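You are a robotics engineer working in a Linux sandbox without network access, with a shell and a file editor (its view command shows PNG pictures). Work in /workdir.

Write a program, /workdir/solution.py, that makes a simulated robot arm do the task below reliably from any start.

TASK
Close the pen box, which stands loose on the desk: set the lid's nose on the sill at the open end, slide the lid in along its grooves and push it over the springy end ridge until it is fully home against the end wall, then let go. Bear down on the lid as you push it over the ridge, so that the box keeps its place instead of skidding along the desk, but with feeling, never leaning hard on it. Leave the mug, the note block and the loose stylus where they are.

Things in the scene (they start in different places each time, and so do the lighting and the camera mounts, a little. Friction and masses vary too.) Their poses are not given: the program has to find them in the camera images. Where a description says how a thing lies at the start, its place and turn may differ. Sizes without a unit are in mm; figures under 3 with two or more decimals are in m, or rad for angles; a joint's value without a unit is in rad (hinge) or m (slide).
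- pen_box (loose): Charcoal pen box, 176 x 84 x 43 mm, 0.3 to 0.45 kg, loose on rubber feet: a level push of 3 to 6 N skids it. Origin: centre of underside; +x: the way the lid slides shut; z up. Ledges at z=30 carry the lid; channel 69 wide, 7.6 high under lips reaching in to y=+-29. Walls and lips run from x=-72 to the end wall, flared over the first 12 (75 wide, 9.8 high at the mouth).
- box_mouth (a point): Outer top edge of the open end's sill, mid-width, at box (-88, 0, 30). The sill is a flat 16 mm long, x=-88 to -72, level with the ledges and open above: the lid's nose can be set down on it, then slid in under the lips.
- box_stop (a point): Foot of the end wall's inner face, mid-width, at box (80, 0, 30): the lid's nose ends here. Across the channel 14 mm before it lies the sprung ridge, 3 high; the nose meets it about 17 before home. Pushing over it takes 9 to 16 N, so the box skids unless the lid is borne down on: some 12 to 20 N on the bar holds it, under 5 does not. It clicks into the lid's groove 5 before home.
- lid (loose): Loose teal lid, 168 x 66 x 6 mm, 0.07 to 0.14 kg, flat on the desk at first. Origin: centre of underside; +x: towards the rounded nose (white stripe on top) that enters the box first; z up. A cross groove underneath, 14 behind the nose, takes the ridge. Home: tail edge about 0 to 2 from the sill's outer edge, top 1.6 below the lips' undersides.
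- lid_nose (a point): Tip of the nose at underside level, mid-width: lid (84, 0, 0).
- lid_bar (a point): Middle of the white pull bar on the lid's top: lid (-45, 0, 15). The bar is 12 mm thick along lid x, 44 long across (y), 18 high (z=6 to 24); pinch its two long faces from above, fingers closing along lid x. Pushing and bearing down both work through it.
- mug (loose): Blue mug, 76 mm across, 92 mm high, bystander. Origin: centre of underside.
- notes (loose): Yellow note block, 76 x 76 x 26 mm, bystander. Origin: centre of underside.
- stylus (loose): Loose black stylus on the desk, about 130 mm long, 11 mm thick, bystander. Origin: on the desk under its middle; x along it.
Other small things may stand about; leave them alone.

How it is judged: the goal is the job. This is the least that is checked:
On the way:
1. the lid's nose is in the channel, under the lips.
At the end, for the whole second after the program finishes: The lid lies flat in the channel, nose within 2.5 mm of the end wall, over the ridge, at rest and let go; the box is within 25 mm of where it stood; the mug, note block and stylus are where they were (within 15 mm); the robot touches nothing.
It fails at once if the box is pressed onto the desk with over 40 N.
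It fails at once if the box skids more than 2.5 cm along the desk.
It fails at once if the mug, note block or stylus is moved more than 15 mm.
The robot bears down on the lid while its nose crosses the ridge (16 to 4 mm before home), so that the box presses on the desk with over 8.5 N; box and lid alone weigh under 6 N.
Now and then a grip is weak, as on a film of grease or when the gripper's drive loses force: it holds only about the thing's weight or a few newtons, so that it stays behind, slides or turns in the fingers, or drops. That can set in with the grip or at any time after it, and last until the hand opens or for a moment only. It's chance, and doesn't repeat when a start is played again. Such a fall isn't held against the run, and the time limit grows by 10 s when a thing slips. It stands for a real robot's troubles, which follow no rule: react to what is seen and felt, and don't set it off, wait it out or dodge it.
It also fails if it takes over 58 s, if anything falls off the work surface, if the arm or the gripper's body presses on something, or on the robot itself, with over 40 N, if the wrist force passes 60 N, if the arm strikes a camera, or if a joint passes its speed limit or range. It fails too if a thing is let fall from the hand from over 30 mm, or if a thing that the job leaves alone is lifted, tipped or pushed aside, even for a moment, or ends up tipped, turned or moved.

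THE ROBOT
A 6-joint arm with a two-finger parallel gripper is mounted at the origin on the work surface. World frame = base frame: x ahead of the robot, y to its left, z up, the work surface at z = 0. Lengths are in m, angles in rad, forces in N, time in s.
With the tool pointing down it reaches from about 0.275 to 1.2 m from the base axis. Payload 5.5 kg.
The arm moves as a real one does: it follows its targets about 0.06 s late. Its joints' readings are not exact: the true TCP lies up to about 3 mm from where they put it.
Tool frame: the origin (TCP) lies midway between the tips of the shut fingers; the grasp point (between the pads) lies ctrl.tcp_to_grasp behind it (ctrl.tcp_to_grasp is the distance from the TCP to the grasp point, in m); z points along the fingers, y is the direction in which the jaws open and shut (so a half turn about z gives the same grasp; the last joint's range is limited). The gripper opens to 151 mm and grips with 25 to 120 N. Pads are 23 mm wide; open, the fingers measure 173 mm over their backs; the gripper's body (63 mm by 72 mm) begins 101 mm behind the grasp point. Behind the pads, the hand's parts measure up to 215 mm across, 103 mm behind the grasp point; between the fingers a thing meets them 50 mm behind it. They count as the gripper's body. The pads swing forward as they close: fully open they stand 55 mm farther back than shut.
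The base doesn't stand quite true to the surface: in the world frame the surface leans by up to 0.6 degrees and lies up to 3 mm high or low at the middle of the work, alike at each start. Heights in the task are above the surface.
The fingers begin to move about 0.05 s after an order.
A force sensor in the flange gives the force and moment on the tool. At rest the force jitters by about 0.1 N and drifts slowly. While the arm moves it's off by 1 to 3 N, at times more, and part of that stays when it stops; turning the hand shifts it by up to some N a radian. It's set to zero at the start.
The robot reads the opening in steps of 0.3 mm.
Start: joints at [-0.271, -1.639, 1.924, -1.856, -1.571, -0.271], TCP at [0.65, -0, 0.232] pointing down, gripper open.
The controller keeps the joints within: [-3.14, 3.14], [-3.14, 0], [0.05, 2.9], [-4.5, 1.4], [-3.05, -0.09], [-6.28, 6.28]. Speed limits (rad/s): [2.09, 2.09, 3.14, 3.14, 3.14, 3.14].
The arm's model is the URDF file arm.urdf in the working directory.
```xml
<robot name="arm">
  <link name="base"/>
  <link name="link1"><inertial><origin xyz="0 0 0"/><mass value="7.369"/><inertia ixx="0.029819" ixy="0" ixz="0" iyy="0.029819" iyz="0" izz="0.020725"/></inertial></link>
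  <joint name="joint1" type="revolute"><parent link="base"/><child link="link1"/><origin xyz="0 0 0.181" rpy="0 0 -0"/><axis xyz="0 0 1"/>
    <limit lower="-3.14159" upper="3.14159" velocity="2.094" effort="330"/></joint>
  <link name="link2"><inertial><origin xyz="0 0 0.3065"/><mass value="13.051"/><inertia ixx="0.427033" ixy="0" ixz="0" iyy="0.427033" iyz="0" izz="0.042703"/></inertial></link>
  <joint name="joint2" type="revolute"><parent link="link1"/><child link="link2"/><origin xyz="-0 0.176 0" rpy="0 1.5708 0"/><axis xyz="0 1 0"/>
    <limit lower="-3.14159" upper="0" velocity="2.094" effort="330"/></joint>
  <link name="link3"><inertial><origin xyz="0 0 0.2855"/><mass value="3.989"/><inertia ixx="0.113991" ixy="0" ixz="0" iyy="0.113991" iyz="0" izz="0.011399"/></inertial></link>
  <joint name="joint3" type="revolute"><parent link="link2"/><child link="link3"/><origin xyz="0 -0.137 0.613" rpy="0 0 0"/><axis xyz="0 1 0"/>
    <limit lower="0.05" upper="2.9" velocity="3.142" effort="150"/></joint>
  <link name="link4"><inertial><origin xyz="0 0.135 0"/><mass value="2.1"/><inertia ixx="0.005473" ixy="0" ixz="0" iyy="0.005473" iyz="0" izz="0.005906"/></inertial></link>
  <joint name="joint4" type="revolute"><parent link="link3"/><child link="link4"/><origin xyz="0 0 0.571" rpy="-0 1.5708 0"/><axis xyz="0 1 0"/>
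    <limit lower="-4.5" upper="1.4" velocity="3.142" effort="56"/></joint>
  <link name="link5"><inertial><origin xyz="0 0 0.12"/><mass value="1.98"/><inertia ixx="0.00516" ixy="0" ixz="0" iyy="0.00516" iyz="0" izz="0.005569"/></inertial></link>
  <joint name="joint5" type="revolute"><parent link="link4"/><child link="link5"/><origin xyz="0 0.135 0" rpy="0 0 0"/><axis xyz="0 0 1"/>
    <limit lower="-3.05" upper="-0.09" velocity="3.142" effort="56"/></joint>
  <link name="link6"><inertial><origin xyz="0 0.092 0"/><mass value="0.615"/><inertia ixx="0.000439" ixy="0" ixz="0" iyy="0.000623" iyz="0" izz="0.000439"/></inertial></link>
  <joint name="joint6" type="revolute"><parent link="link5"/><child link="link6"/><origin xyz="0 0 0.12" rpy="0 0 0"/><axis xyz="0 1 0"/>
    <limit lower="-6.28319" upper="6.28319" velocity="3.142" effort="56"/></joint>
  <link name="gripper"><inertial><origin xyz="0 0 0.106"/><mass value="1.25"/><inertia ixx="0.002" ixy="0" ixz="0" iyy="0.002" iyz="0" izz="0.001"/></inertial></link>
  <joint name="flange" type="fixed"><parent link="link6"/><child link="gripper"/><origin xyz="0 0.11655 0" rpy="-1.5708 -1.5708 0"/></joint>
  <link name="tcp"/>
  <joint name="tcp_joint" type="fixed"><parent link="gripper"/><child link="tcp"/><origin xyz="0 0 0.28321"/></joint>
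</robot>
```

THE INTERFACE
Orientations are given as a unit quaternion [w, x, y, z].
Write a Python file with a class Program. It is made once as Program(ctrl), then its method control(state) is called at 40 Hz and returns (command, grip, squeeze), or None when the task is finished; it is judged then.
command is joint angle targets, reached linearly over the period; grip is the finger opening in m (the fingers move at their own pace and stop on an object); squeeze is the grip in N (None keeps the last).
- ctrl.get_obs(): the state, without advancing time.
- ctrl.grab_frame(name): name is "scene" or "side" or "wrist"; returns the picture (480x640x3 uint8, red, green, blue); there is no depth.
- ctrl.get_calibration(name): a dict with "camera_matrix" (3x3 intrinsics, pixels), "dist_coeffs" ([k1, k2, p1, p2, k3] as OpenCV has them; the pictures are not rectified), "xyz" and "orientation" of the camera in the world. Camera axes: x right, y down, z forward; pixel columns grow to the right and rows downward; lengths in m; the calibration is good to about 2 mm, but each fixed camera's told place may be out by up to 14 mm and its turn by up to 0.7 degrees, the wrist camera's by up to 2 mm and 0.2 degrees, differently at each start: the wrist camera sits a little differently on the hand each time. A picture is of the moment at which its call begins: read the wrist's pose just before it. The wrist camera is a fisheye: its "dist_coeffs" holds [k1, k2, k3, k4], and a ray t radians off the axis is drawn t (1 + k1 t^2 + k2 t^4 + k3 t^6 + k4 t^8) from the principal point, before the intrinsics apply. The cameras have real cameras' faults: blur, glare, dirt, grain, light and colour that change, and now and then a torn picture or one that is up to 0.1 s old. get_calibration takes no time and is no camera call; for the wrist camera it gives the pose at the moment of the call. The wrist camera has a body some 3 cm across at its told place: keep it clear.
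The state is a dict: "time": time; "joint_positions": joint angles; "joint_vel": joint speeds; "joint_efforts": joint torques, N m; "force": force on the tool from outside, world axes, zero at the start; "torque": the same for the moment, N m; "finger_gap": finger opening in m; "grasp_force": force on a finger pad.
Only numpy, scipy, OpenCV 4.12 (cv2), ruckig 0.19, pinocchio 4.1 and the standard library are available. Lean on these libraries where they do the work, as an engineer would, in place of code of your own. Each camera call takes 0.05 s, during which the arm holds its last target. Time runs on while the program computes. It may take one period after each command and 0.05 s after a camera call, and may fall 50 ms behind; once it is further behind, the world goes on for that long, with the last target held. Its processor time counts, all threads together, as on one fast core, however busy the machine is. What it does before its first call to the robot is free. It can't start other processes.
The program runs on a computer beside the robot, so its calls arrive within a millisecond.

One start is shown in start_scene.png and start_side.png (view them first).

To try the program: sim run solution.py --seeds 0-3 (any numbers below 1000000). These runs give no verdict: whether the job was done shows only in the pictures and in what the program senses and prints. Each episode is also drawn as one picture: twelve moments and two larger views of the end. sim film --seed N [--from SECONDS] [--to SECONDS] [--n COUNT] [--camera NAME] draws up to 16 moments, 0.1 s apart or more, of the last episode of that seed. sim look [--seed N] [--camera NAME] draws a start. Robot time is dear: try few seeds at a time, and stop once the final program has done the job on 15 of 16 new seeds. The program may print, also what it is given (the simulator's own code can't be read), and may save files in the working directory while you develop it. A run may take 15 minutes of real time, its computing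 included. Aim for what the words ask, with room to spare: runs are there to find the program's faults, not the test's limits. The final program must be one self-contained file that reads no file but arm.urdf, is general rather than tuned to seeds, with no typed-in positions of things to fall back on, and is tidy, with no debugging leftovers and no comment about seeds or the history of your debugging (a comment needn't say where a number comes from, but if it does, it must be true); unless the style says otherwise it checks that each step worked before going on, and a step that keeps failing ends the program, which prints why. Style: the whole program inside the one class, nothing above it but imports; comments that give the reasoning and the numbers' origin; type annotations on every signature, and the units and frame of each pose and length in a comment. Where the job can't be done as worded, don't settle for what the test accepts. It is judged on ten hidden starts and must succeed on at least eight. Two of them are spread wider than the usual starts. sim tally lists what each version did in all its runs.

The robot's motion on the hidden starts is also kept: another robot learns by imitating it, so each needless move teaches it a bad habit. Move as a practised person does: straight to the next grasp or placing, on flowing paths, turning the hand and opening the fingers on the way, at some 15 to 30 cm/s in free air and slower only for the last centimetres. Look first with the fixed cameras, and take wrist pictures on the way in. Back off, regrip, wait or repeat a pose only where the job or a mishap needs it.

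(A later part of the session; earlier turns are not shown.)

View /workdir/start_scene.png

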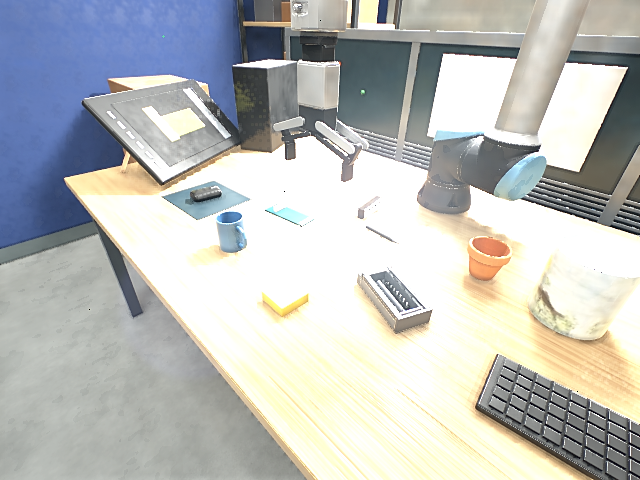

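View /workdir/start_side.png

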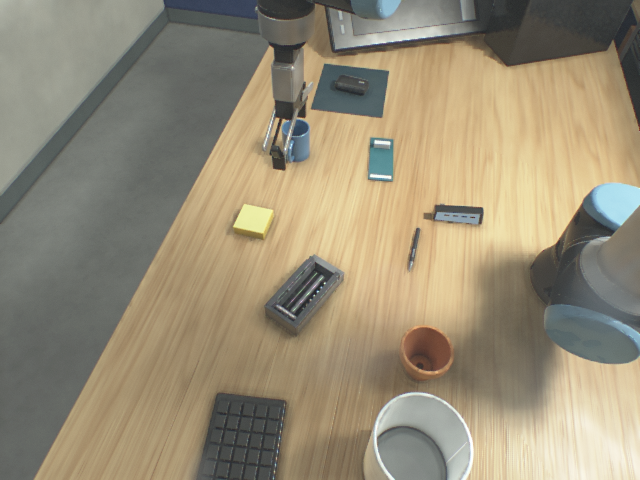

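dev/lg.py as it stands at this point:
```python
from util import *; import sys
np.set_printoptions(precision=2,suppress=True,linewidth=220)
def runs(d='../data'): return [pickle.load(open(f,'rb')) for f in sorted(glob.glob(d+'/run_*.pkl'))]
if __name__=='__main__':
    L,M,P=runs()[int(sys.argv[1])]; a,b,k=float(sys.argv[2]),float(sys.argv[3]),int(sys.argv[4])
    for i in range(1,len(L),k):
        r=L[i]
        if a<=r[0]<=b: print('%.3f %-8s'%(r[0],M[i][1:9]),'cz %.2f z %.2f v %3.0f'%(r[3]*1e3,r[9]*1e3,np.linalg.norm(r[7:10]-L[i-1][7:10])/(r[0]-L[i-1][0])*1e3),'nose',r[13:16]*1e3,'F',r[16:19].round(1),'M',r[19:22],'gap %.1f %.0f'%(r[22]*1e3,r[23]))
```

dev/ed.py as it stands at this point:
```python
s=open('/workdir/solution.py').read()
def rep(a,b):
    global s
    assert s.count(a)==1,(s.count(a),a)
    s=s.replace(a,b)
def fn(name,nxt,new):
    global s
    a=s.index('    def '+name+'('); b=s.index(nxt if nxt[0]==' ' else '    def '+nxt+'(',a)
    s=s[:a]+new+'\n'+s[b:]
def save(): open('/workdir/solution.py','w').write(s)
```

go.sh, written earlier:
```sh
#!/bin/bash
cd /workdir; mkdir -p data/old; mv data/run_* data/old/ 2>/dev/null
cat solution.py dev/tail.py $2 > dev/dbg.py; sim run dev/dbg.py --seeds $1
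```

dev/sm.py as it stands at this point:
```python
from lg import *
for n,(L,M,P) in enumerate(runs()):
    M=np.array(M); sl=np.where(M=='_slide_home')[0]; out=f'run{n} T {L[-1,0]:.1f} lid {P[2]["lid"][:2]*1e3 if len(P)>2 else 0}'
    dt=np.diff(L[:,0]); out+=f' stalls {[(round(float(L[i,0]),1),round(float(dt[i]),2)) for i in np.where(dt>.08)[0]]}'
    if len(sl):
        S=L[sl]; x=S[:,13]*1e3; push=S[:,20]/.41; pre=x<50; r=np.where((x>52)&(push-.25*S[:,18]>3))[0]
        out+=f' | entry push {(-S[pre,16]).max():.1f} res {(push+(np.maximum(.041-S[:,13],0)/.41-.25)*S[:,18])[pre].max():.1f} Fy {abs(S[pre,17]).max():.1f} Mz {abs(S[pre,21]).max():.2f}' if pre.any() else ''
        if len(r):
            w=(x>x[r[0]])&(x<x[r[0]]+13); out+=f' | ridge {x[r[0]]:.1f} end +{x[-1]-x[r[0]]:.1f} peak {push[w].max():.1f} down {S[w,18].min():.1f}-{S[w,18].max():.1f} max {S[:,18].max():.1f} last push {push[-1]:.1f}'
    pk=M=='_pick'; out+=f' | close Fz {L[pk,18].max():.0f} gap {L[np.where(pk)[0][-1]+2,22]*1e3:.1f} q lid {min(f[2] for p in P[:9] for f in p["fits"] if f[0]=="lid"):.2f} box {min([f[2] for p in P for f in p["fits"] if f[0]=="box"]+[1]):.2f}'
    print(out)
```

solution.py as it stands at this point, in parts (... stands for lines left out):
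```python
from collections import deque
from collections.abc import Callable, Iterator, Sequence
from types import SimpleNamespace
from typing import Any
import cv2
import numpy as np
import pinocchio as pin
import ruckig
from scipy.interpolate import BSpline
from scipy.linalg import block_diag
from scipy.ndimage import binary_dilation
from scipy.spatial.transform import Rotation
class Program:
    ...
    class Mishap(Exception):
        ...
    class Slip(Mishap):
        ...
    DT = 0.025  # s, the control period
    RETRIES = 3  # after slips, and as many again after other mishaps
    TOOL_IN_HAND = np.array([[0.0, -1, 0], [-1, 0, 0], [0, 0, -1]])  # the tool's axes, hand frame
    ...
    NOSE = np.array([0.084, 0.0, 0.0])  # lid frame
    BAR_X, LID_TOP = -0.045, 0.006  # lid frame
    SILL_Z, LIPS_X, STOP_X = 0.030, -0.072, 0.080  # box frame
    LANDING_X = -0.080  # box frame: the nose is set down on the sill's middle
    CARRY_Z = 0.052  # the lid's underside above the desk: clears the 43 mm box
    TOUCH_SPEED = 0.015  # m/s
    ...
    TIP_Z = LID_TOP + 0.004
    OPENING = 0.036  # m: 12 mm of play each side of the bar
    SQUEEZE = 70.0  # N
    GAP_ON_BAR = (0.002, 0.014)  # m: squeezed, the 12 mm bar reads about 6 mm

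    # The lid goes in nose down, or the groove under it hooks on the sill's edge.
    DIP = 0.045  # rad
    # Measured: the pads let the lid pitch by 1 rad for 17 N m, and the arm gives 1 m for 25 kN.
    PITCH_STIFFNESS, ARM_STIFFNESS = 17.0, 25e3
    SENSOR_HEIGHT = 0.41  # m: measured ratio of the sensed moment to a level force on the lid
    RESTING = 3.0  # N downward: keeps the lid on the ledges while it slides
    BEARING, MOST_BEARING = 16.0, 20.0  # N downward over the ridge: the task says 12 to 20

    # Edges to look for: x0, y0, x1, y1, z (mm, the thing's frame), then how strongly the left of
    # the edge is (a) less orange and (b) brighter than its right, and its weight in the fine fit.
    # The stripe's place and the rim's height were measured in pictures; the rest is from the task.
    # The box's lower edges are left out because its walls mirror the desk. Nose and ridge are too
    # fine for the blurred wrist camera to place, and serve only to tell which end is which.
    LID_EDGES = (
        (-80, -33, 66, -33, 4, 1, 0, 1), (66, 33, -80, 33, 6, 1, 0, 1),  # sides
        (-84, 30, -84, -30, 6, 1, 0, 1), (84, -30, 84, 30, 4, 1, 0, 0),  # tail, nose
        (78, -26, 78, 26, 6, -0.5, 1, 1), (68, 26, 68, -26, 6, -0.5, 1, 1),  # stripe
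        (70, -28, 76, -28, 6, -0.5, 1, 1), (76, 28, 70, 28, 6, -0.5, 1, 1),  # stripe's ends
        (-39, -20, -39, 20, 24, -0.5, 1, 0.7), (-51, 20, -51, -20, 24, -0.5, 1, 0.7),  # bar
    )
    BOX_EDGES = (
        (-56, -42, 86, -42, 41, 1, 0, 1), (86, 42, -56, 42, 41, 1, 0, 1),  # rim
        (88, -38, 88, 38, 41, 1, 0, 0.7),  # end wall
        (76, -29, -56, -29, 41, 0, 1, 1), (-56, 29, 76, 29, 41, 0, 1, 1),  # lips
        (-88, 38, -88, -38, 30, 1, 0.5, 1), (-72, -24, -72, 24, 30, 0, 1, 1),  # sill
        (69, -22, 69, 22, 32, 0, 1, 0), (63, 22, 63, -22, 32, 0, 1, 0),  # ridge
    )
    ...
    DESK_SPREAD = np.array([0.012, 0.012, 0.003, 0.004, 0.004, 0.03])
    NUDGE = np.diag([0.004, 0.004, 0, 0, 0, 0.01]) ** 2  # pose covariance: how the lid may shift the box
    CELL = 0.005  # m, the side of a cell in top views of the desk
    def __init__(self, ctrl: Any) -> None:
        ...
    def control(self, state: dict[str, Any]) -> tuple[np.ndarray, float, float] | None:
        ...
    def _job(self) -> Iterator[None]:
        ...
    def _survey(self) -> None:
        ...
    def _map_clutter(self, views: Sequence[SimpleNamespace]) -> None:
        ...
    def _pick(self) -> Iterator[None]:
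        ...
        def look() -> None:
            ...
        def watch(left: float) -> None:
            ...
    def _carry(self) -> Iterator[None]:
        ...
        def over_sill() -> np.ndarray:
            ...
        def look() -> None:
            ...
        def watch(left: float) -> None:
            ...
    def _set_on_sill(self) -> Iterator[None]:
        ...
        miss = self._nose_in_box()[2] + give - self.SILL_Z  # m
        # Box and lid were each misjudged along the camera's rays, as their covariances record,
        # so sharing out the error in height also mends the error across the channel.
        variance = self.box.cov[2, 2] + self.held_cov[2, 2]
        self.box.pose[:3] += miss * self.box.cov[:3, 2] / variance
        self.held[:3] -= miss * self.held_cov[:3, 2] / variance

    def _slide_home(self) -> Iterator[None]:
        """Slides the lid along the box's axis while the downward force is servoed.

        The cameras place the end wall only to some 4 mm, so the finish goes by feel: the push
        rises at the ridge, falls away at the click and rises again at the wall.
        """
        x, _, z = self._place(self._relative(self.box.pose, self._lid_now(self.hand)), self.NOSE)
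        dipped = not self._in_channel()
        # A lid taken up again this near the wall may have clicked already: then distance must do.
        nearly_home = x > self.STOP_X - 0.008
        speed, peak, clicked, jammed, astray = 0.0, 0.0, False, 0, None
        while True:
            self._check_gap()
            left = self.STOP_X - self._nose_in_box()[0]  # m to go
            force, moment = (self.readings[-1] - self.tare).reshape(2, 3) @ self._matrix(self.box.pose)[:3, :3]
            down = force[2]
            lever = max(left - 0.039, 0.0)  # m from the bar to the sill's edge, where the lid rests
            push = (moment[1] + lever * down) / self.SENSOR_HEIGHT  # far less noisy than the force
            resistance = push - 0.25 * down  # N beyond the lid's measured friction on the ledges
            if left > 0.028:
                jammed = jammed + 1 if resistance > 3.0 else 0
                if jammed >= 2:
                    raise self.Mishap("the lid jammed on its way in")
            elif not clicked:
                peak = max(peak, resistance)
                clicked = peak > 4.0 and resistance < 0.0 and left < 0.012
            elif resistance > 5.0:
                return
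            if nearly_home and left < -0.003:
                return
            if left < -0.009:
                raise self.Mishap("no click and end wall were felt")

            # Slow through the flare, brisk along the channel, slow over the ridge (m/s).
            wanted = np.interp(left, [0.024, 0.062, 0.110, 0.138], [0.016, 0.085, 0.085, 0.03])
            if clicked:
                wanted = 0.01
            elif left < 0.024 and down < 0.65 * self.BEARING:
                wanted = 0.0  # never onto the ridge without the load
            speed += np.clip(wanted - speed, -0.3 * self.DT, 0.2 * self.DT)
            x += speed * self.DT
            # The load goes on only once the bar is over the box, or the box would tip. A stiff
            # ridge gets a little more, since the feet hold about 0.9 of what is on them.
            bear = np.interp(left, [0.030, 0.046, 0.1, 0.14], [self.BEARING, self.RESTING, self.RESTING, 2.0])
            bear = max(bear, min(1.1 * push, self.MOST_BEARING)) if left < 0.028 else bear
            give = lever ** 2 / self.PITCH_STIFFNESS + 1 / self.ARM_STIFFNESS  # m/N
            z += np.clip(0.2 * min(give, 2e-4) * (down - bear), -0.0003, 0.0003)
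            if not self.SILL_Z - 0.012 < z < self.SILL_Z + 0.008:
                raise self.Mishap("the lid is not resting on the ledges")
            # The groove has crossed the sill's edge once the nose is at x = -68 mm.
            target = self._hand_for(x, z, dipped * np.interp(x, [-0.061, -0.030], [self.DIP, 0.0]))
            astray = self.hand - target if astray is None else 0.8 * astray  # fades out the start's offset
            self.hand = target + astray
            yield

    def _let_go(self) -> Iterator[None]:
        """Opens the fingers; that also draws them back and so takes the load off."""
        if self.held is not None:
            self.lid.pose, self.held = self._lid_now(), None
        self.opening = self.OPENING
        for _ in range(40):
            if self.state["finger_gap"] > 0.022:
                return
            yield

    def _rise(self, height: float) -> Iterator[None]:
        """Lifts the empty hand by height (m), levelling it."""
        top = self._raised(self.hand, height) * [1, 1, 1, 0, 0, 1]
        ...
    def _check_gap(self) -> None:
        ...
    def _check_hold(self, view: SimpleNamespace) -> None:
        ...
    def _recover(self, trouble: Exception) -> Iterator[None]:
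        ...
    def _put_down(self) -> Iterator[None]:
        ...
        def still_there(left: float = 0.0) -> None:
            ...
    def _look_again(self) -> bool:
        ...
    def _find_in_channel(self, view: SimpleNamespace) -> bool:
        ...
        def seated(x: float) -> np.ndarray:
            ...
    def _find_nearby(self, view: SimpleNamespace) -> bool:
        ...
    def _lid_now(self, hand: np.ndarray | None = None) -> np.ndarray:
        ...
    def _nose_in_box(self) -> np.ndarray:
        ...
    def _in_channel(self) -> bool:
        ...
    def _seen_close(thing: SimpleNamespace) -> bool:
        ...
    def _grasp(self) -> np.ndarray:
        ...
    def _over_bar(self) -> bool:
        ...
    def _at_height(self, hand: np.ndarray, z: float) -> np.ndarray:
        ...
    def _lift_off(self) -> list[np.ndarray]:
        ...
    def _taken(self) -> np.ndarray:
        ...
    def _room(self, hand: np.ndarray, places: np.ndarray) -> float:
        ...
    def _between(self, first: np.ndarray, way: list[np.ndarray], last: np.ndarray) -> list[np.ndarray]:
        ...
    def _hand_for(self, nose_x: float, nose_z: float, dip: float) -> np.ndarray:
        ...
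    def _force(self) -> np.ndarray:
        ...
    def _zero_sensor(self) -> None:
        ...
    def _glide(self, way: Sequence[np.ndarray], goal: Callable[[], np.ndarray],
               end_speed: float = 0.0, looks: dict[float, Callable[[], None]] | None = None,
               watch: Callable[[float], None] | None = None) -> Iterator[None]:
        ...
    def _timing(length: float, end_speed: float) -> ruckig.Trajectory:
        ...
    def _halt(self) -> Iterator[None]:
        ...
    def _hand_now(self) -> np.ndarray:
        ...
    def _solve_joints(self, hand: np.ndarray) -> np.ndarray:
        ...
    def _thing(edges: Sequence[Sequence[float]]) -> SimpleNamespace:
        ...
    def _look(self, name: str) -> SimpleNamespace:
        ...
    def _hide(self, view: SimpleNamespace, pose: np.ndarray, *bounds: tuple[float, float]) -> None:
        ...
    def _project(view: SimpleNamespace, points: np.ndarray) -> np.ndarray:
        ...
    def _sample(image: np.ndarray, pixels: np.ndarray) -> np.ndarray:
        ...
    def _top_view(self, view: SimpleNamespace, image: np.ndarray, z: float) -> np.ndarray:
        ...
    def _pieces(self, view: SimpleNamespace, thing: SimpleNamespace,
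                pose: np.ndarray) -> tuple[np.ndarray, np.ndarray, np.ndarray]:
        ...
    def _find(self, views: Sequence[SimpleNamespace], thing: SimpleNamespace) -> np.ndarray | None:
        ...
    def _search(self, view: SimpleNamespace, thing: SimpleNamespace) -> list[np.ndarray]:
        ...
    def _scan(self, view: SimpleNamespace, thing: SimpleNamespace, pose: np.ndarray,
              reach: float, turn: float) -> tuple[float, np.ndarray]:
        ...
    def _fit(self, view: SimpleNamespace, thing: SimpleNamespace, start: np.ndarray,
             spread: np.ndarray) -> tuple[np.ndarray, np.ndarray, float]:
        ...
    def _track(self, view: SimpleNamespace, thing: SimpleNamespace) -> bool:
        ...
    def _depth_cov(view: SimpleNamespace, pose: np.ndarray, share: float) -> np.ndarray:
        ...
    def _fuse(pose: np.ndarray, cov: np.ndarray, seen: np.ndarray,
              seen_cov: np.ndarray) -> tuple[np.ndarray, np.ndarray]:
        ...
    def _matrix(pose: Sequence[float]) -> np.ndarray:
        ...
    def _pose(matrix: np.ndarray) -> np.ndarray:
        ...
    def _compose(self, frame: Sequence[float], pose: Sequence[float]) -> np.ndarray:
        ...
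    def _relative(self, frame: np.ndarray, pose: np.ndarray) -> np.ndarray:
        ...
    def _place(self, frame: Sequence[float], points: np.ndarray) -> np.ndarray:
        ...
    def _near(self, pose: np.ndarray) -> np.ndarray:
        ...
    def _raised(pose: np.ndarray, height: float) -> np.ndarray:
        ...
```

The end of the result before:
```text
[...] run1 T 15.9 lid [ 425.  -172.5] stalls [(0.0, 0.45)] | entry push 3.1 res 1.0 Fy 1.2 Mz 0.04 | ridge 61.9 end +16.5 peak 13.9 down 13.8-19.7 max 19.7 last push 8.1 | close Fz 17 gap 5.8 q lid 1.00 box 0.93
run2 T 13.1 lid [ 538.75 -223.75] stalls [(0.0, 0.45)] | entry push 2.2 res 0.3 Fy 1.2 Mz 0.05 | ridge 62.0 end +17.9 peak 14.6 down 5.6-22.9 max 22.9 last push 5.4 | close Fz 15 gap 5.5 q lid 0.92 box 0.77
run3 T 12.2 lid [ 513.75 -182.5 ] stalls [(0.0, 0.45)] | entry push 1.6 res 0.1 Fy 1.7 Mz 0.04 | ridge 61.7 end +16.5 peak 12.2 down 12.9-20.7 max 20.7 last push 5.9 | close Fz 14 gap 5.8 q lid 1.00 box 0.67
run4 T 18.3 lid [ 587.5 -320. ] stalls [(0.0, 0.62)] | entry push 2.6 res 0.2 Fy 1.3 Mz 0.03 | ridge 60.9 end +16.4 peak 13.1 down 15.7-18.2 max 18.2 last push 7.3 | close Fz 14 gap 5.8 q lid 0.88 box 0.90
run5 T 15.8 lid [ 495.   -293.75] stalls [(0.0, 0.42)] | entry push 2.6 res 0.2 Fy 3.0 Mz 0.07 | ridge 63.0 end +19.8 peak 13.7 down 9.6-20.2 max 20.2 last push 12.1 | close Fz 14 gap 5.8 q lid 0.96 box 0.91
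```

```bash
cd /workdir/dev; mkdir -p ../data/keep; cp ../data/run_* ../data/keep; cat > t6.py <<'E'
import sys,os; sys.path.insert(0,'/workdir')
from lg import *
os.chdir('/workdir')
from solution import Program
ims=[]
for L,M,P in runs('data/keep'):
  for p in P:
    if p['name']!='wrist' or p['held'] is not None or p['box'] is None: continue
    class C:
        get_obs=lambda s:p['st']; get_calibration=lambda s,n:p['cal']; grab_frame=lambda s,n:p['im']
    g=Program(C()); g.joints=p['st']['joint_positions']; g.lid.pose=p['lid'].copy(); g.box.pose=p['box'].copy()
    if not g._in_channel(): continue
    v=g._look('wrist')
    X,Y=np.meshgrid(np.arange(-.12,.12,.0005),np.arange(.06,-.06,-.0005))
    o=g._sample(p['im'],g._project(v,g._place(g.box.pose,np.dstack([X,Y,X*0+.041])))).copy(); o[::6,416]=(255,0,0); o[36,::6]=o[204,::6]=(255,0,0)
    ims.append(o); print(p['st']['time'],g._nose_in_box()*1e3,[(f[0],g._relative(p['box'],f[1])[:3]*1e3,round(f[2],2)) for f in p['fits']])
ims+=[ims[0]*0]*(-len(ims)%3)
cv2.imwrite('dev/o.png',np.vstack([np.hstack(ims[i:i+3]) for i in range(0,len(ims),3)])[...,::-1])
E
python3 t6.py
```

View /workdir/dev/o.png

```text
16.7 [79.08 -1.21 28.97] [('box', array([-0.15, -5.17,  0.41]), 0.89), ('box', array([-5.  , -1.85, 30.93]), 0.8)]
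15.875 [78.41 -1.07 28.46] [('box', array([-3.07, -0.03,  4.08]), 1.0), ('box', array([-5.71,  0.26, 29.95]), 1.0)]
10.275 [71.63 -0.45 28.43] [('box', array([ 0.93,  1.26, -1.94]), 1.0), ('box', array([-12.63,   0.27,  29.6 ]), 1.0)]
13.05 [80.13 -0.38 29.87] [('box', array([-4.26, -1.06,  7.65]), 1.0), ('box', array([-5.19,  0.14, 29.77]), 1.0)]
12.2 [78.41 -1.26 28.24] [('box', array([-4.89, -3.49, 10.17]), 0.81), ('box', array([-5.29, -0.76, 30.47]), 1.0)]
18.275 [77.41 -1.25 28.93] [('box', array([-3.  , -0.05,  3.14]), 1.0), ('box', array([-6.37,  0.27, 29.8 ]), 1.0)]
10.675 [77.89 -0.47 27.76] [('box', array([15.79,  1.93, -6.17]), 0.95), ('box', array([-9.27,  0.28, 28.82]), 1.0)]
13.65 [90.14 -1.54 30.36] [('box', array([15.41,  0.18, -5.15]), 0.95), ('box', array([ 7.28, -0.22, 29.69]), 0.91)]
15.85 [83.09 -1.21 30.1 ] [('box', array([ 7.81,  0.82, -7.67]), 1.0), ('box', array([-0.15, -0.19, 30.19]), 1.0)]
```

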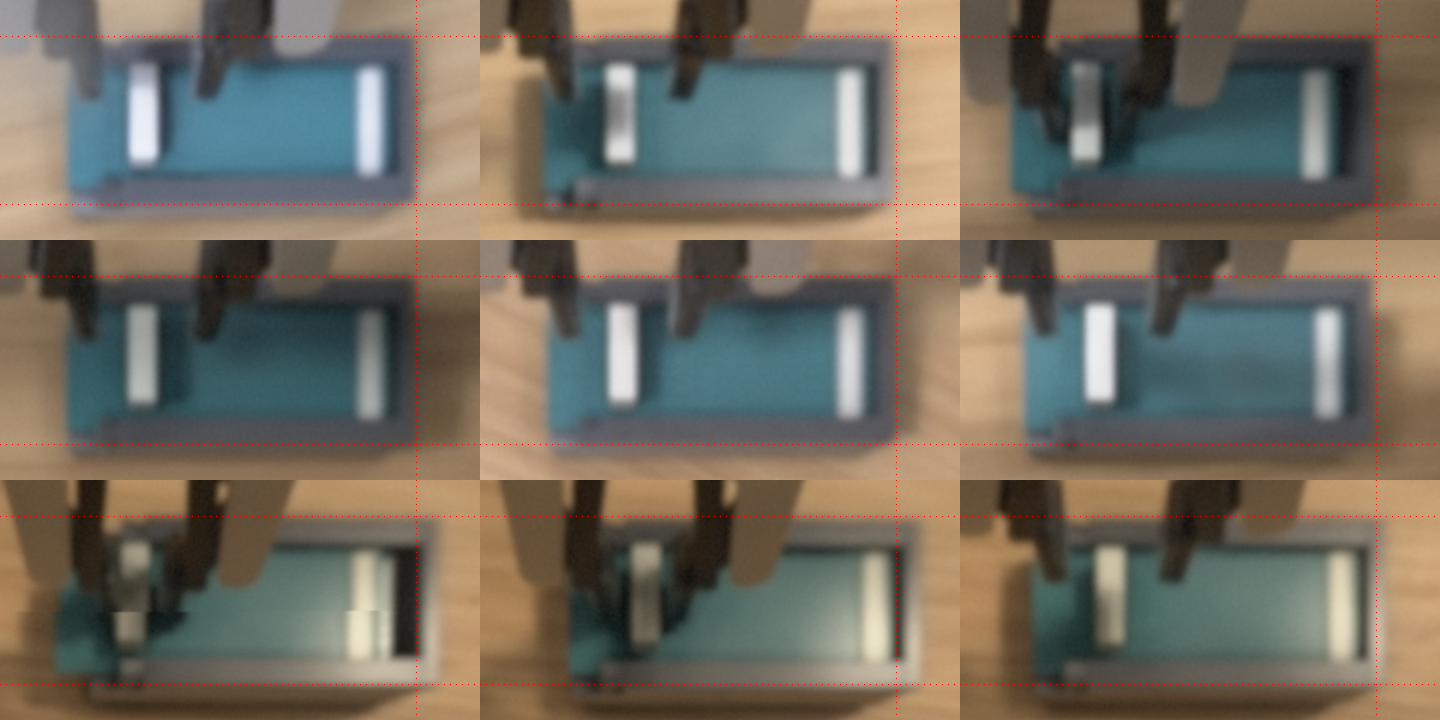

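```bash
cd /workdir/dev; python3 lg.py 5 9.3 10.55 2 | cut -c1-150;  python3 lg.py 5 11.4 13.5 2 | cut -c1-150; python3 lg.py 5 14.2 14.8 2 | cut -c1-150
```

```text
9.325 slide_ho cz 37.11 z 37.85 v  17 nose [59.56 -0.49 28.53] F [-4.4  6.5 16. ] M [2.58 1.74 0.07] gap 5.8 75
9.375 slide_ho cz 37.11 z 37.87 v  16 nose [60.31 -0.52 28.54] F [-4.3  6.5 15.8] M [2.57 1.74 0.07] gap 5.8 75
9.425 slide_ho cz 37.11 z 37.84 v  14 nose [61.09 -0.51 28.51] F [-4.8  7.  16.4] M [2.61 1.75 0.06] gap 5.8 75
9.475 slide_ho cz 37.11 z 37.84 v  16 nose [61.94 -0.48 28.52] F [-4.4  6.7 15.8] M [2.58 1.73 0.05] gap 5.8 75
9.525 slide_ho cz 37.10 z 37.84 v  15 nose [62.73 -0.5  28.51] F [-4.5  6.7 15.8] M [2.64 2.   0.06] gap 5.8 75
9.575 slide_ho cz 37.09 z 37.85 v  10 nose [63.23 -0.5  28.45] F [-10.2   7.3  15.6] M [2.83 4.09 0.06] gap 5.8 75
9.625 slide_ho cz 37.12 z 37.91 v  14 nose [63.8  -0.53 28.45] F [-11.6   9.3  17.8] M [3.51 4.35 0.06] gap 5.8 76
9.675 slide_ho cz 37.18 z 37.99 v  17 nose [64.51 -0.57 28.51] F [-11.5  10.7  20.2] M [3.98 4.12 0.08] gap 5.8 76
9.725 slide_ho cz 37.19 z 38.06 v  12 nose [65.15 -0.56 28.54] F [-14.6   9.5  16.1] M [3.44 5.35 0.07] gap 5.8 75
9.775 slide_ho cz 37.10 z 38.14 v  22 nose [66.06 -0.78 28.67] F [-10.2   2.2   9.8] M [0.82 3.74 0.12] gap 5.8 74
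9.825 slide_ho cz 37.03 z 38.06 v   6 nose [66.65 -0.87 28.61] F [-11.7   3.2  12.5] M [1.27 4.36 0.11] gap 5.8 75
9.875 slide_ho cz 37.00 z 38.03 v   3 nose [66.81 -0.87 28.54] F [-14.2   4.8  15. ] M [1.94 5.16 0.1 ] gap 5.8 75
9.925 slide_ho cz 37.00 z 38.09 v  11 nose [67.27 -0.98 28.55] F [-15.    5.2  15.6] M [2.2  5.61 0.09] gap 5.8 75
9.975 slide_ho cz 36.94 z 38.03 v  22 nose [68.22 -1.03 28.53] F [-11.7   1.8  12.2] M [0.71 4.4  0.1 ] gap 5.8 75
10.025 slide_ho cz 36.89 z 38.07 v  16 nose [69.02 -1.18 28.59] F [-11.8   2.   13.2] M [0.57 4.54 0.07] gap 5.8 75
10.075 slide_ho cz 36.84 z 38.01 v  14 nose [69.81 -1.2  28.53] F [-12.3   1.   12.8] M [0.51 4.59 0.08] gap 5.8 75
10.125 slide_ho cz 36.80 z 38.03 v  18 nose [70.64 -1.29 28.54] F [-12.4   1.3  13.2] M [0.49 4.71 0.08] gap 5.8 75
10.175 slide_ho cz 36.75 z 37.98 v  18 nose [71.4  -1.3  28.48] F [-13.2   1.5  13.3] M [0.45 4.8  0.07] gap 5.8 75
10.225 slide_ho cz 36.72 z 37.96 v  15 nose [72.15 -1.34 28.45] F [-12.7   1.   13.7] M [0.43 4.89 0.06] gap 5.8 75
10.275 slide_ho cz 36.68 z 37.98 v  17 nose [72.94 -1.4  28.46] F [-12.8   0.8  13.8] M [0.39 4.92 0.05] gap 5.8 75
10.325 slide_ho cz 36.65 z 38.03 v  17 nose [73.7  -1.47 28.5 ] F [-13.    1.   14.1] M [0.37 5.01 0.05] gap 5.8 75
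10.375 slide_ho cz 36.63 z 37.97 v  17 nose [74.48 -1.49 28.45] F [-14.    0.9  14.8] M [0.33 5.02 0.05] gap 5.8 75
10.425 slide_ho cz 36.61 z 37.96 v  17 nose [75.28 -1.49 28.44] F [-13.5   0.8  14.2] M [0.27 5.02 0.03] gap 5.8 75
10.475 halt     cz 36.58 z 37.78 v  30 nose [76.37 -1.36 28.34] F [-3.5 -1.1  1.4] M [-0.3   1.27 -0.02] gap 8.6 44
10.525 recover  cz 36.58 z 37.03 v  35 nose [77.89 -0.47 27.76] F [-6.   0.5  3. ] M [-0.04  2.38 -0.02] gap 13.7 3
11.425 pick     cz 38.30 z 38.48 v   6 nose [62.74  0.   30.  ] F [0.6 2.7 5.6] M [ 1.16 -0.15  0.05] gap 8.6 45
11.475 pick     cz 38.47 z 38.72 v   5 nose [62.74  0.   30.  ] F [1.1 4.2 9.6] M [ 1.77 -0.29  0.06] gap 6.9 62
11.525 slide_ho cz 38.40 z 38.89 v   3 nose [62.65 -0.33 30.38] F [1.3 3.7 8.1] M [ 1.47 -0.24  0.05] gap 5.8 73
11.575 slide_ho cz 38.26 z 38.84 v   1 nose [62.65 -0.29 30.34] F [0.6 3.3 9.2] M [ 1.43 -0.12  0.06] gap 5.8 73
11.625 slide_ho cz 38.21 z 38.83 v   2 nose [62.69 -0.35 30.31] F [ 0.7  6.2 14.4] M [ 2.5  -0.23  0.06] gap 5.8 74
11.675 slide_ho cz 38.20 z 38.83 v   3 nose [62.82 -0.35 30.29] F [-2.2  7.4 15.2] M [2.85 0.82 0.05] gap 5.8 74
11.725 slide_ho cz 38.16 z 38.83 v  10 nose [63.16 -0.35 30.22] F [-4.6  6.8 13.7] M [2.7  1.73 0.08] gap 5.8 74
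11.775 slide_ho cz 38.14 z 38.83 v  15 nose [63.82 -0.37 30.2 ] F [-4.7  7.  15.2] M [2.89 1.8  0.08] gap 5.8 74
11.825 slide_ho cz 38.11 z 38.82 v   8 nose [64.38 -0.39 30.12] F [-10.6   7.3  14.1] M [3.06 4.14 0.08] gap 5.8 74
11.875 slide_ho cz 38.12 z 38.91 v  11 nose [64.86 -0.46 30.14] F [-12.1   9.3  17.4] M [3.76 4.65 0.09] gap 5.8 74
11.925 slide_ho cz 38.18 z 38.95 v  15 nose [65.53 -0.46 30.15] F [-11.3  10.4  20. ] M [4.35 4.53 0.09] gap 5.8 75
11.975 slide_ho cz 38.23 z 39.06 v  13 nose [66.23 -0.5  30.24] F [-14.7  10.1  18.1] M [4.11 5.43 0.09] gap 5.8 75
12.025 slide_ho cz 38.15 z 39.12 v  21 nose [67.11 -0.66 30.32] F [-10.2   2.2   9.6] M [0.96 3.73 0.13] gap 5.8 73
12.075 slide_ho cz 38.06 z 39.04 v  15 nose [68.01 -0.81 30.3 ] F [-10.7   1.6  10.6] M [0.93 4.   0.13] gap 5.8 73
12.125 slide_ho cz 38.01 z 39.02 v   3 nose [68.25 -0.88 30.24] F [-13.    3.9  13.7] M [1.76 4.89 0.12] gap 5.8 74
12.175 slide_ho cz 37.99 z 39.00 v   9 nose [68.51 -0.9  30.18] F [-14.5   5.6  14.9] M [2.21 5.42 0.1 ] gap 5.8 75
12.225 slide_ho cz 37.96 z 39.00 v  15 nose [69.15 -0.95 30.16] F [-13.3   2.7  12.5] M [1.21 4.88 0.11] gap 5.8 74
12.275 slide_ho cz 37.89 z 39.05 v  19 nose [70.08 -1.13 30.24] F [-11.5   1.1  11.4] M [0.72 4.53 0.11] gap 5.8 74
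12.325 slide_ho cz 37.83 z 39.02 v  14 nose [70.9  -1.2  30.21] F [-12.1   1.   12.4] M [0.66 4.69 0.1 ] gap 5.8 74
12.375 slide_ho cz 37.77 z 38.95 v  15 nose [71.69 -1.2  30.14] F [-12.8   1.2  12.5] M [0.6  4.83 0.09] gap 5.8 74
12.425 slide_ho cz 37.72 z 38.99 v  14 nose [72.41 -1.34 30.16] F [-12.9   1.6  12.6] M [0.53 4.93 0.06] gap 5.8 74
12.475 slide_ho cz 37.67 z 38.95 v  15 nose [73.21 -1.35 30.12] F [-12.5   1.2  13.3] M [0.52 5.06 0.06] gap 5.8 74
12.525 slide_ho cz 37.62 z 38.97 v  15 nose [73.94 -1.43 30.13] F [-12.8   1.1  13.2] M [0.48 5.13 0.06] gap 5.8 74
12.575 slide_ho cz 37.59 z 38.95 v  16 nose [74.74 -1.49 30.1 ] F [-13.4   0.9  13.7] M [0.44 5.19 0.06] gap 5.8 75
12.625 slide_ho cz 37.55 z 38.95 v  15 nose [75.51 -1.53 30.09] F [-14.    1.2  14. ] M [0.41 5.25 0.05] gap 5.8 75
12.675 slide_ho cz 37.52 z 38.94 v  16 nose [76.3  -1.55 30.08] F [-14.3   0.6  14. ] M [0.35 5.28 0.03] gap 5.8 75
12.725 slide_ho cz 37.50 z 38.95 v  15 nose [77.09 -1.62 30.09] F [-13.7   0.5  14.2] M [0.31 5.33 0.03] gap 5.8 75
12.775 slide_ho cz 37.47 z 38.92 v  17 nose [77.89 -1.63 30.06] F [-14.2   0.3  14.5] M [0.3  5.36 0.03] gap 5.8 75
12.825 slide_ho cz 37.45 z 38.92 v  13 nose [78.63 -1.66 30.04] F [-14.1   0.2  14.1] M [0.29 5.4  0.03] gap 5.8 75
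12.875 slide_ho cz 37.42 z 38.96 v  16 nose [79.46 -1.73 30.09] F [-14.3   0.2  14. ] M [0.28 5.39 0.03] gap 5.8 75
12.925 slide_ho cz 37.42 z 38.93 v  15 nose [80.27 -1.72 30.05] F [-13.9   1.1  16. ] M [0.6  5.22 0.05] gap 5.8 75
12.975 slide_ho cz 37.42 z 38.88 v  18 nose [81.11 -1.66 30.02] F [-13.2   1.6  16.1] M [0.67 4.98 0.03] gap 5.8 75
13.025 slide_ho cz 37.43 z 38.94 v  18 nose [81.97 -1.71 30.09] F [-11.8   0.7  17. ] M [0.72 4.28 0.05] gap 5.8 75
13.075 slide_ho cz 37.45 z 38.89 v  19 nose [82.95 -1.65 30.08] F [-10.5   1.6  17.3] M [0.7  3.88 0.03] gap 5.8 74
13.125 slide_ho cz 37.46 z 38.93 v  16 nose [83.79 -1.64 30.13] F [-10.6   1.1  16.5] M [0.57 4.01 0.03] gap 5.8 74
13.175 slide_ho cz 37.47 z 38.90 v  16 nose [84.59 -1.65 30.09] F [-11.    0.9  16.5] M [0.55 4.01 0.03] gap 5.8 74
13.225 slide_ho cz 37.48 z 38.93 v  14 nose [85.39 -1.66 30.13] F [-10.8   1.   16.5] M [0.56 4.01 0.03] gap 5.8 74
13.275 slide_ho cz 37.49 z 38.93 v  15 nose [86.18 -1.67 30.13] F [-10.7   0.9  16.3] M [0.55 4.01 0.04] gap 5.8 74
13.325 slide_ho cz 37.50 z 38.92 v  18 nose [87.01 -1.65 30.13] F [-10.1   1.1  16.4] M [0.55 3.61 0.04] gap 5.8 74
13.375 slide_ho cz 37.52 z 38.94 v  26 nose [88.15 -1.63 30.23] F [-2.3  1.5 17.4] M [0.61 0.66 0.05] gap 5.8 74
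13.425 halt     cz 37.54 z 38.94 v  21 nose [89.27 -1.62 30.32] F [ 0.5  1.5 17.7] M [ 0.48 -0.47  0.04] gap 5.8 74
13.475 recover  cz 37.54 z 38.91 v  17 nose [90.14 -1.54 30.36] F [ 1.1  0.2 15.8] M [ 0.1  -0.54  0.02] gap 5.8 74
14.225 pick     cz 37.86 z 38.19 v   6 nose [80.09 -0.   30.  ] F [1.6 0.2 4.7] M [ 0.11 -0.54  0.03] gap 7.5 54
14.275 slide_ho cz 37.91 z 38.41 v   7 nose [80.07 -0.58 30.49] F [1.8 1.  8.3] M [ 0.42 -0.69  0.06] gap 6.2 70
14.325 slide_ho cz 37.74 z 38.45 v   1 nose [80.08 -0.58 30.54] F [1.5 0.1 6.9] M [ 0.1  -0.58  0.06] gap 5.8 73
14.375 slide_ho cz 37.65 z 38.40 v   3 nose [80.09 -0.58 30.48] F [ 2.3  2.3 12.2] M [ 1.   -0.72  0.07] gap 5.8 73
14.425 slide_ho cz 37.59 z 38.43 v   3 nose [80.13 -0.73 30.5 ] F [ 1.4  2.6 12.9] M [ 1.02 -0.42  0.07] gap 5.8 74
14.475 slide_ho cz 37.51 z 38.41 v   8 nose [80.4  -0.81 30.45] F [-1.9  0.5 11.1] M [0.43 0.76 0.04] gap 5.8 73
14.525 slide_ho cz 37.42 z 38.38 v  14 nose [80.92 -0.91 30.37] F [-2.4 -0.2 10.7] M [ 0.17  0.9  -0.  ] gap 5.8 73
14.575 slide_ho cz 37.35 z 38.40 v  15 nose [81.64 -1.05 30.38] F [-5.6  0.4 11.6] M [0.32 2.18 0.02] gap 5.8 73
14.625 slide_ho cz 37.28 z 38.38 v   6 nose [81.96 -1.11 30.23] F [-12.6   0.7  11.8] M [0.63 4.9  0.03] gap 5.8 73
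14.675 slide_ho cz 37.22 z 38.38 v  10 nose [82.39 -1.2  30.16] F [-12.8   1.1  12.6] M [0.58 4.95 0.04] gap 5.8 74
14.725 let_go   cz 37.19 z 38.34 v  14 nose [83.09 -1.21 30.1 ] F [-11.7   0.7  12.7] M [0.52 5.   0.04] gap 5.8 74
14.775 let_go   cz 37.19 z 38.35 v  10 nose [83.09 -1.21 30.1 ] F [-11.7   0.3  12.1] M [0.42 4.86 0.03] gap 5.8 74
```

```bash
cd /workdir/dev; python3 - <<'E'
from ed import *
fn('_slide_home','_let_go','''    def _slide_home(self) -> Iterator[None]:
        """Slides the lid along the box's axis while the downward and sideways forces are servoed.

        The cameras place the end wall only to some 4 mm, so the finish goes by feel: the push
        rises at the ridge, falls away at the click and rises again at the wall.
        """
        x, _, z = self._place(self._relative(self.box.pose, self._lid_now(self.hand)), self.NOSE)
        y, speed, jammed, astray = 0.0, 0.0, 0, None
        ridge_at, clicked = None, False  # ridge_at: the m left when the ridge was first felt
        dipped = not self._in_channel()
        # A lid taken up again this near the wall may have clicked already: then distance must do.
        nearly_home = x > self.STOP_X - 0.008
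        while True:
            self._check_gap()
            left = self.STOP_X - self._nose_in_box()[0]  # m to go
            force, moment = (self.readings[-1] - self.tare).reshape(2, 3) @ self._matrix(self.box.pose)[:3, :3]
            lever = max(left - 0.039, 0.0)  # m from the bar to the sill's edge, where the lid rests
            # Level forces (N) are taken from the moments, which are far less noisy.
            down, side = force[2], moment[0] / self.SENSOR_HEIGHT
            push = (moment[1] + lever * down) / self.SENSOR_HEIGHT
            resistance = push - 0.25 * down  # beyond the lid's measured friction on the ledges
            if left > 0.028:
                jammed = jammed + 1 if resistance > 3.0 else 0
                if jammed >= 2:
                    raise self.Mishap("the lid jammed on its way in")
            elif ridge_at is None:
                ridge_at = left if resistance > 3.0 else None
            elif not clicked:
                clicked = resistance < 0.0 and left < 0.012
            elif resistance > 5.0:
                return
            if nearly_home and left < -0.003:
                return
            if left < -0.014:
                raise self.Mishap("no click and end wall were felt")

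            # The load goes on only once the bar is over the box, or the box would tip.
            bear = np.interp(left, [0.030, 0.048, 0.1, 0.14], [self.BEARING, self.RESTING, self.RESTING, 2.0])
            # Slow through the flare, brisk along the channel, slow over the ridge (m/s).
            wanted = np.interp(left, [0.022, 0.062, 0.110, 0.138], [0.014, 0.085, 0.085, 0.03])
            if clicked:
                wanted = 0.01
            elif ridge_at is not None and ridge_at - left > 0.0135:
                # The click comes 12 mm after the ridge is met; if it is overdue the box is skidding.
                bear, wanted = self.MOST_BEARING + 3.0, 0.005
            elif ridge_at is not None:
                bear = np.clip(1.3 * push, bear, self.MOST_BEARING)  # a stiff ridge gets a little more
            if not clicked and left < 0.024 and down < 0.75 * self.BEARING:
                wanted = 0.0  # never onto the ridge without the load
            speed += np.clip(wanted - speed, -0.3 * self.DT, 0.2 * self.DT)
            x += speed * self.DT
            # The loaded arm flexes sideways, which would use up the grip of the box's feet.
            y = np.clip(y + 2e-5 * (side - np.clip(side, -0.7, 0.7)), -0.005, 0.005)
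            give = lever ** 2 / self.PITCH_STIFFNESS + 1 / self.ARM_STIFFNESS  # m/N
            z += np.clip(0.22 * min(give, 2e-4) * (down - bear), -0.0003, 0.0003)
            if not self.SILL_Z - 0.013 < z < self.SILL_Z + 0.008:
                raise self.Mishap("the lid is not resting on the ledges")
            # The groove has crossed the sill's edge once the nose is at x = -68 mm.
            target = self._hand_for((x, y, z), dipped * np.interp(x, [-0.061, -0.030], [self.DIP, 0.0]))
            astray = self.hand - target if astray is None else 0.8 * astray  # fades out the start's offset
            self.hand = target + astray
            yield
''')
fn('_hand_for','_force','''    def _hand_for(self, nose: Sequence[float], dip: float) -> np.ndarray:
        """The hand's pose that holds the lid in line with the box, dipped by dip (rad), with its
        nose at this point (m, box frame)."""
        lid = self._compose(self._compose(self.box.pose, [*nose, 0, dip, 0]), [*-self.NOSE, 0, 0, 0])
        return self._near(self._compose(lid, self._relative(self.held, np.zeros(6))))
''')
import re,ed
ed.s,n=re.subn(r"self\._hand_for\((self\.LANDING_X[^,]*), ([^,]*), ",r"self._hand_for((\1, 0, \2), ",ed.s); print(n)
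rep("BEARING, MOST_BEARING = 16.0, 20.0  # N downward over the ridge: the task says 12 to 20","BEARING, MOST_BEARING = 18.0, 21.0  # N downward over the ridge: slippery feet need all of the task's 20")
rep("17.0, 25e3","17.0, 20e3"); rep("1 m for 25 kN","1 mm for some 20 N")
save()
t=open('sm.py').read()
t=t.replace("last push {push[-1]:.1f}","side {abs(S[w,19]).max()/.41:.1f} ratio {(np.hypot(push,S[:,19]/.41)/(S[:,18]+4.5))[w].max():.2f} last push {push[-1]:.1f}")
open('sm.py','w').write(t)
E
./go.sh 17-19 | grep -v "^    [0-9.]* _\|peaks" | cut -c1-190; python3 sm.py;  python3 lg.py 0 8.6 10.9 2 | cut -c1-150
```

```text
4
seed 17: ran (13.35 s, 0.3 s of it while the program computed)
  printed:
    The box is closed.
    12.00  lid [601.4 124.3  28.4  -0.   -0.   95.5] box [600.9 129.4  -1.6  -0.   -0.  455.5] held None nose [78.9  0.  30. ]
seed 18: ran (13.07 s, 0.34 s of it while the program computed)
  printed:
    The box is closed.
    11.72  lid [529.6 183.1  29.3   0.   -0.   83.8] box [530.2 189.   -0.7   0.   -0.   83.8] held None nose [78.  0. 30.]
seed 19: ran (12.92 s, 0.32 s of it while the program computed)
  printed:
    The box is closed.
    11.57  lid [542.7 223.5  27.8   0.   -0.   67. ] box [544.7 228.3  -2.2   0.   -0.   67. ] held None nose [78.8  0.  30. ]
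seed 17 drawn, picture: /workdir/pics/film_48_17.png
seed 18 drawn, picture: /workdir/pics/film_48_18.png
seed 19 drawn, picture: /workdir/pics/film_48_19.png
3 run
run0 T 12.0 lid [ 495.   -293.75] stalls [(0.0, 0.42)] | entry push 2.7 res 0.2 Fy 3.7 Mz 0.07 | ridge 62.9 end +16.7 peak 13.5 down 15.1-20.5 max 20.5 side 3.5 ratio 0.63 last push 7.0 | close Fz 14 gap 6.2 q lid 0.96 box 0.95
run1 T 11.7 lid [ 568.75 -203.75] stalls [(0.0, 0.47)] | entry push 1.7 res 0.0 Fy 1.5 Mz 0.12 | ridge 62.9 end +16.4 peak 12.1 down 16.7-20.8 max 20.8 side 1.9 ratio 0.52 last push 7.7 | close Fz 13 gap 5.8 q lid 1.00 box 0.94
run2 T 11.6 lid [ 511.25 -156.25] stalls [(0.0, 0.44)] | entry push 3.1 res 0.2 Fy 1.3 Mz 0.09 | ridge 62.2 end +16.6 peak 13.9 down 12.9-23.2 max 23.2 side 2.1 ratio 0.57 last push 9.2 | close Fz 15 gap 6.2 q lid 0.96 box 0.88
8.625 slide_ho cz 37.55 z 38.07 v  48 nose [42.24 -0.39 28.88] F [-1.6  0.4  5.5] M [ 0.03  0.44 -0.01] gap 5.8 74
8.675 slide_ho cz 37.41 z 38.02 v  43 nose [44.43 -0.44 28.81] F [-1.2  0.5  6.9] M [0.36 0.62 0.04] gap 5.8 74
8.725 slide_ho cz 37.31 z 37.94 v  36 nose [46.35 -0.45 28.7 ] F [-1.5  2.4 10.7] M [1.09 1.03 0.06] gap 5.8 75
8.775 slide_ho cz 37.21 z 37.93 v  33 nose [48.09 -0.46 28.66] F [-2.6  3.7 12.1] M [1.36 1.19 0.07] gap 5.8 75
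8.825 slide_ho cz 37.10 z 37.89 v  33 nose [49.69 -0.44 28.61] F [-2.3  3.3 12.7] M [1.33 1.22 0.07] gap 5.8 75
8.875 slide_ho cz 37.00 z 37.88 v  28 nose [51.21 -0.42 28.59] F [-2.7  3.  13.9] M [1.36 1.31 0.07] gap 5.8 75
8.925 slide_ho cz 36.93 z 37.89 v  27 nose [52.54 -0.45 28.59] F [-4.1  3.6 14.3] M [1.35 1.36 0.05] gap 5.8 75
8.975 slide_ho cz 36.85 z 37.85 v  26 nose [53.79 -0.41 28.54] F [-3.6  3.3 14.6] M [1.24 1.34 0.05] gap 5.8 75
9.025 slide_ho cz 36.78 z 37.85 v  24 nose [54.92 -0.38 28.54] F [-4.2  2.6 15. ] M [1.15 1.36 0.04] gap 5.8 75
9.075 slide_ho cz 36.73 z 37.80 v  19 nose [55.92 -0.37 28.48] F [-4.3  2.2 15.9] M [1.1  1.4  0.05] gap 5.8 75
9.125 slide_ho cz 36.69 z 37.82 v  19 nose [56.86 -0.37 28.5 ] F [-3.9  2.  16.1] M [0.97 1.39 0.03] gap 5.8 75
9.175 slide_ho cz 36.64 z 37.83 v  17 nose [57.7  -0.38 28.5 ] F [-3.   1.9 15.7] M [0.84 1.38 0.02] gap 5.8 75
9.225 slide_ho cz 36.60 z 37.79 v  13 nose [58.46 -0.34 28.46] F [-2.9  1.6 16.1] M [0.78 1.39 0.01] gap 5.8 75
9.275 slide_ho cz 36.57 z 37.80 v  15 nose [59.15 -0.37 28.47] F [-3.   2.2 16.9] M [0.85 1.45 0.02] gap 5.8 75
9.325 slide_ho cz 36.55 z 37.78 v  15 nose [59.89 -0.31 28.44] F [-3.5  1.6 16.7] M [0.72 1.4  0.02] gap 5.8 75
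9.375 slide_ho cz 36.51 z 37.79 v  14 nose [60.53 -0.33 28.45] F [-3.3  1.4 16.5] M [0.6  1.38 0.02] gap 5.8 75
9.425 slide_ho cz 36.50 z 37.76 v  12 nose [61.21 -0.32 28.42] F [-3.9  1.9 17.5] M [0.65 1.4  0.02] gap 5.8 75
9.475 slide_ho cz 36.47 z 37.75 v  14 nose [61.95 -0.29 28.42] F [-3.5  1.4 17. ] M [0.57 1.38 0.01] gap 5.8 75
9.525 slide_ho cz 36.45 z 37.75 v  13 nose [62.63 -0.31 28.42] F [-3.4  1.2 17. ] M [ 0.54  1.39 -0.  ] gap 5.8 75
9.575 slide_ho cz 36.40 z 37.75 v   8 nose [63.08 -0.3  28.35] F [-8.9  1.5 16.1] M [0.59 3.6  0.02] gap 5.8 75
9.625 slide_ho cz 36.39 z 37.79 v  11 nose [63.51 -0.33 28.32] F [-10.8   3.1  17.9] M [1.13 4.12 0.02] gap 5.8 76
9.675 slide_ho cz 36.43 z 37.85 v  14 nose [64.08 -0.35 28.36] F [-10.9   4.1  20.3] M [1.45 3.96 0.04] gap 5.8 76
9.725 slide_ho cz 36.46 z 37.94 v  15 nose [64.77 -0.32 28.45] F [-12.    2.9  17.8] M [0.95 4.42 0.03] gap 5.8 76
9.775 slide_ho cz 36.40 z 38.03 v  12 nose [65.32 -0.3  28.51] F [-13.5   0.7  15.1] M [0.24 4.91 0.03] gap 5.8 75
9.825 slide_ho cz 36.36 z 37.96 v  10 nose [65.9  -0.29 28.42] F [-14.7   1.1  16.6] M [0.45 5.36 0.04] gap 5.8 75
9.875 slide_ho cz 36.36 z 37.95 v  12 nose [66.49 -0.28 28.38] F [-15.    2.1  18.5] M [0.85 5.52 0.02] gap 5.8 76
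9.925 slide_ho cz 36.37 z 38.01 v  13 nose [67.17 -0.36 28.43] F [-14.3   1.3  18.2] M [0.67 5.27 0.02] gap 5.8 76
9.975 slide_ho cz 36.36 z 37.95 v  18 nose [68.   -0.27 28.4 ] F [-12.9   1.1  17.8] M [0.43 4.83 0.02] gap 5.8 76
10.025 slide_ho cz 36.38 z 38.00 v  16 nose [68.75 -0.32 28.48] F [-10.2   1.7  19.2] M [0.43 3.83 0.03] gap 5.8 76
10.075 slide_ho cz 36.40 z 37.96 v  14 nose [69.61 -0.26 28.47] F [-10.2   0.6  18.2] M [0.36 3.8  0.03] gap 5.8 76
10.125 slide_ho cz 36.39 z 38.00 v  16 nose [70.39 -0.27 28.52] F [-10.3   0.8  17.9] M [0.31 3.91 0.01] gap 5.8 76
10.175 slide_ho cz 36.39 z 37.96 v  16 nose [71.08 -0.22 28.48] F [-10.7   1.1  18. ] M [0.34 3.87 0.02] gap 5.8 76
10.225 slide_ho cz 36.40 z 37.95 v  14 nose [71.76 -0.22 28.46] F [-10.3   0.8  18.3] M [0.36 3.94 0.02] gap 5.8 76
10.275 slide_ho cz 36.40 z 37.98 v  16 nose [72.48 -0.23 28.49] F [-10.    0.7  18.1] M [0.34 3.88 0.02] gap 5.8 76
10.325 slide_ho cz 36.41 z 38.04 v  15 nose [73.16 -0.26 28.55] F [-10.2   0.9  18.2] M [0.35 3.93 0.03] gap 5.8 76
10.375 slide_ho cz 36.43 z 37.99 v  17 nose [73.91 -0.24 28.52] F [-8.8  1.  19.3] M [0.35 2.92 0.03] gap 5.8 76
10.425 slide_ho cz 36.47 z 37.99 v  20 nose [74.93 -0.2  28.59] F [-4.5  0.9 19.4] M [0.31 1.46 0.04] gap 5.8 76
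10.475 slide_ho cz 36.50 z 37.98 v  19 nose [75.86 -0.18 28.66] F [ 0.8  0.3 19.6] M [ 0.22 -0.55  0.03] gap 5.8 76
10.525 slide_ho cz 36.51 z 37.92 v  16 nose [76.7  -0.05 28.67] F [ 0.2 -0.1 18. ] M [-0.01 -0.46  0.01] gap 5.8 76
10.575 slide_ho cz 36.46 z 37.88 v  15 nose [77.32  0.   28.65] F [ 1.  -1.2 15.1] M [-0.18 -0.79  0.  ] gap 5.8 75
10.625 slide_ho cz 36.41 z 37.71 v  14 nose [77.88  0.18 28.49] F [-0.  -0.2 17. ] M [-0.07 -0.05 -0.01] gap 5.8 76
10.675 slide_ho cz 36.38 z 37.67 v   5 nose [78.12  0.14 28.38] F [-3.2  0.6 16.5] M [0.22 1.09 0.  ] gap 5.8 75
10.725 slide_ho cz 36.34 z 37.67 v   8 nose [78.46  0.12 28.35] F [-3.4  0.2 16.4] M [ 0.15  1.23 -0.  ] gap 5.8 75
10.775 slide_ho cz 36.31 z 37.67 v   9 nose [78.89  0.05 28.33] F [-3.3 -0.2 16.6] M [0.15 1.25 0.01] gap 5.8 75
10.825 slide_ho cz 36.28 z 37.64 v  10 nose [79.39  0.08 28.3 ] F [-4.   0.2 16.9] M [0.15 1.68 0.  ] gap 5.8 75
10.875 let_go   cz 36.26 z 37.65 v   1 nose [79.56  0.02 28.25] F [-9.5  0.4 15.6] M [ 0.24  3.59 -0.  ] gap 5.8 75
```

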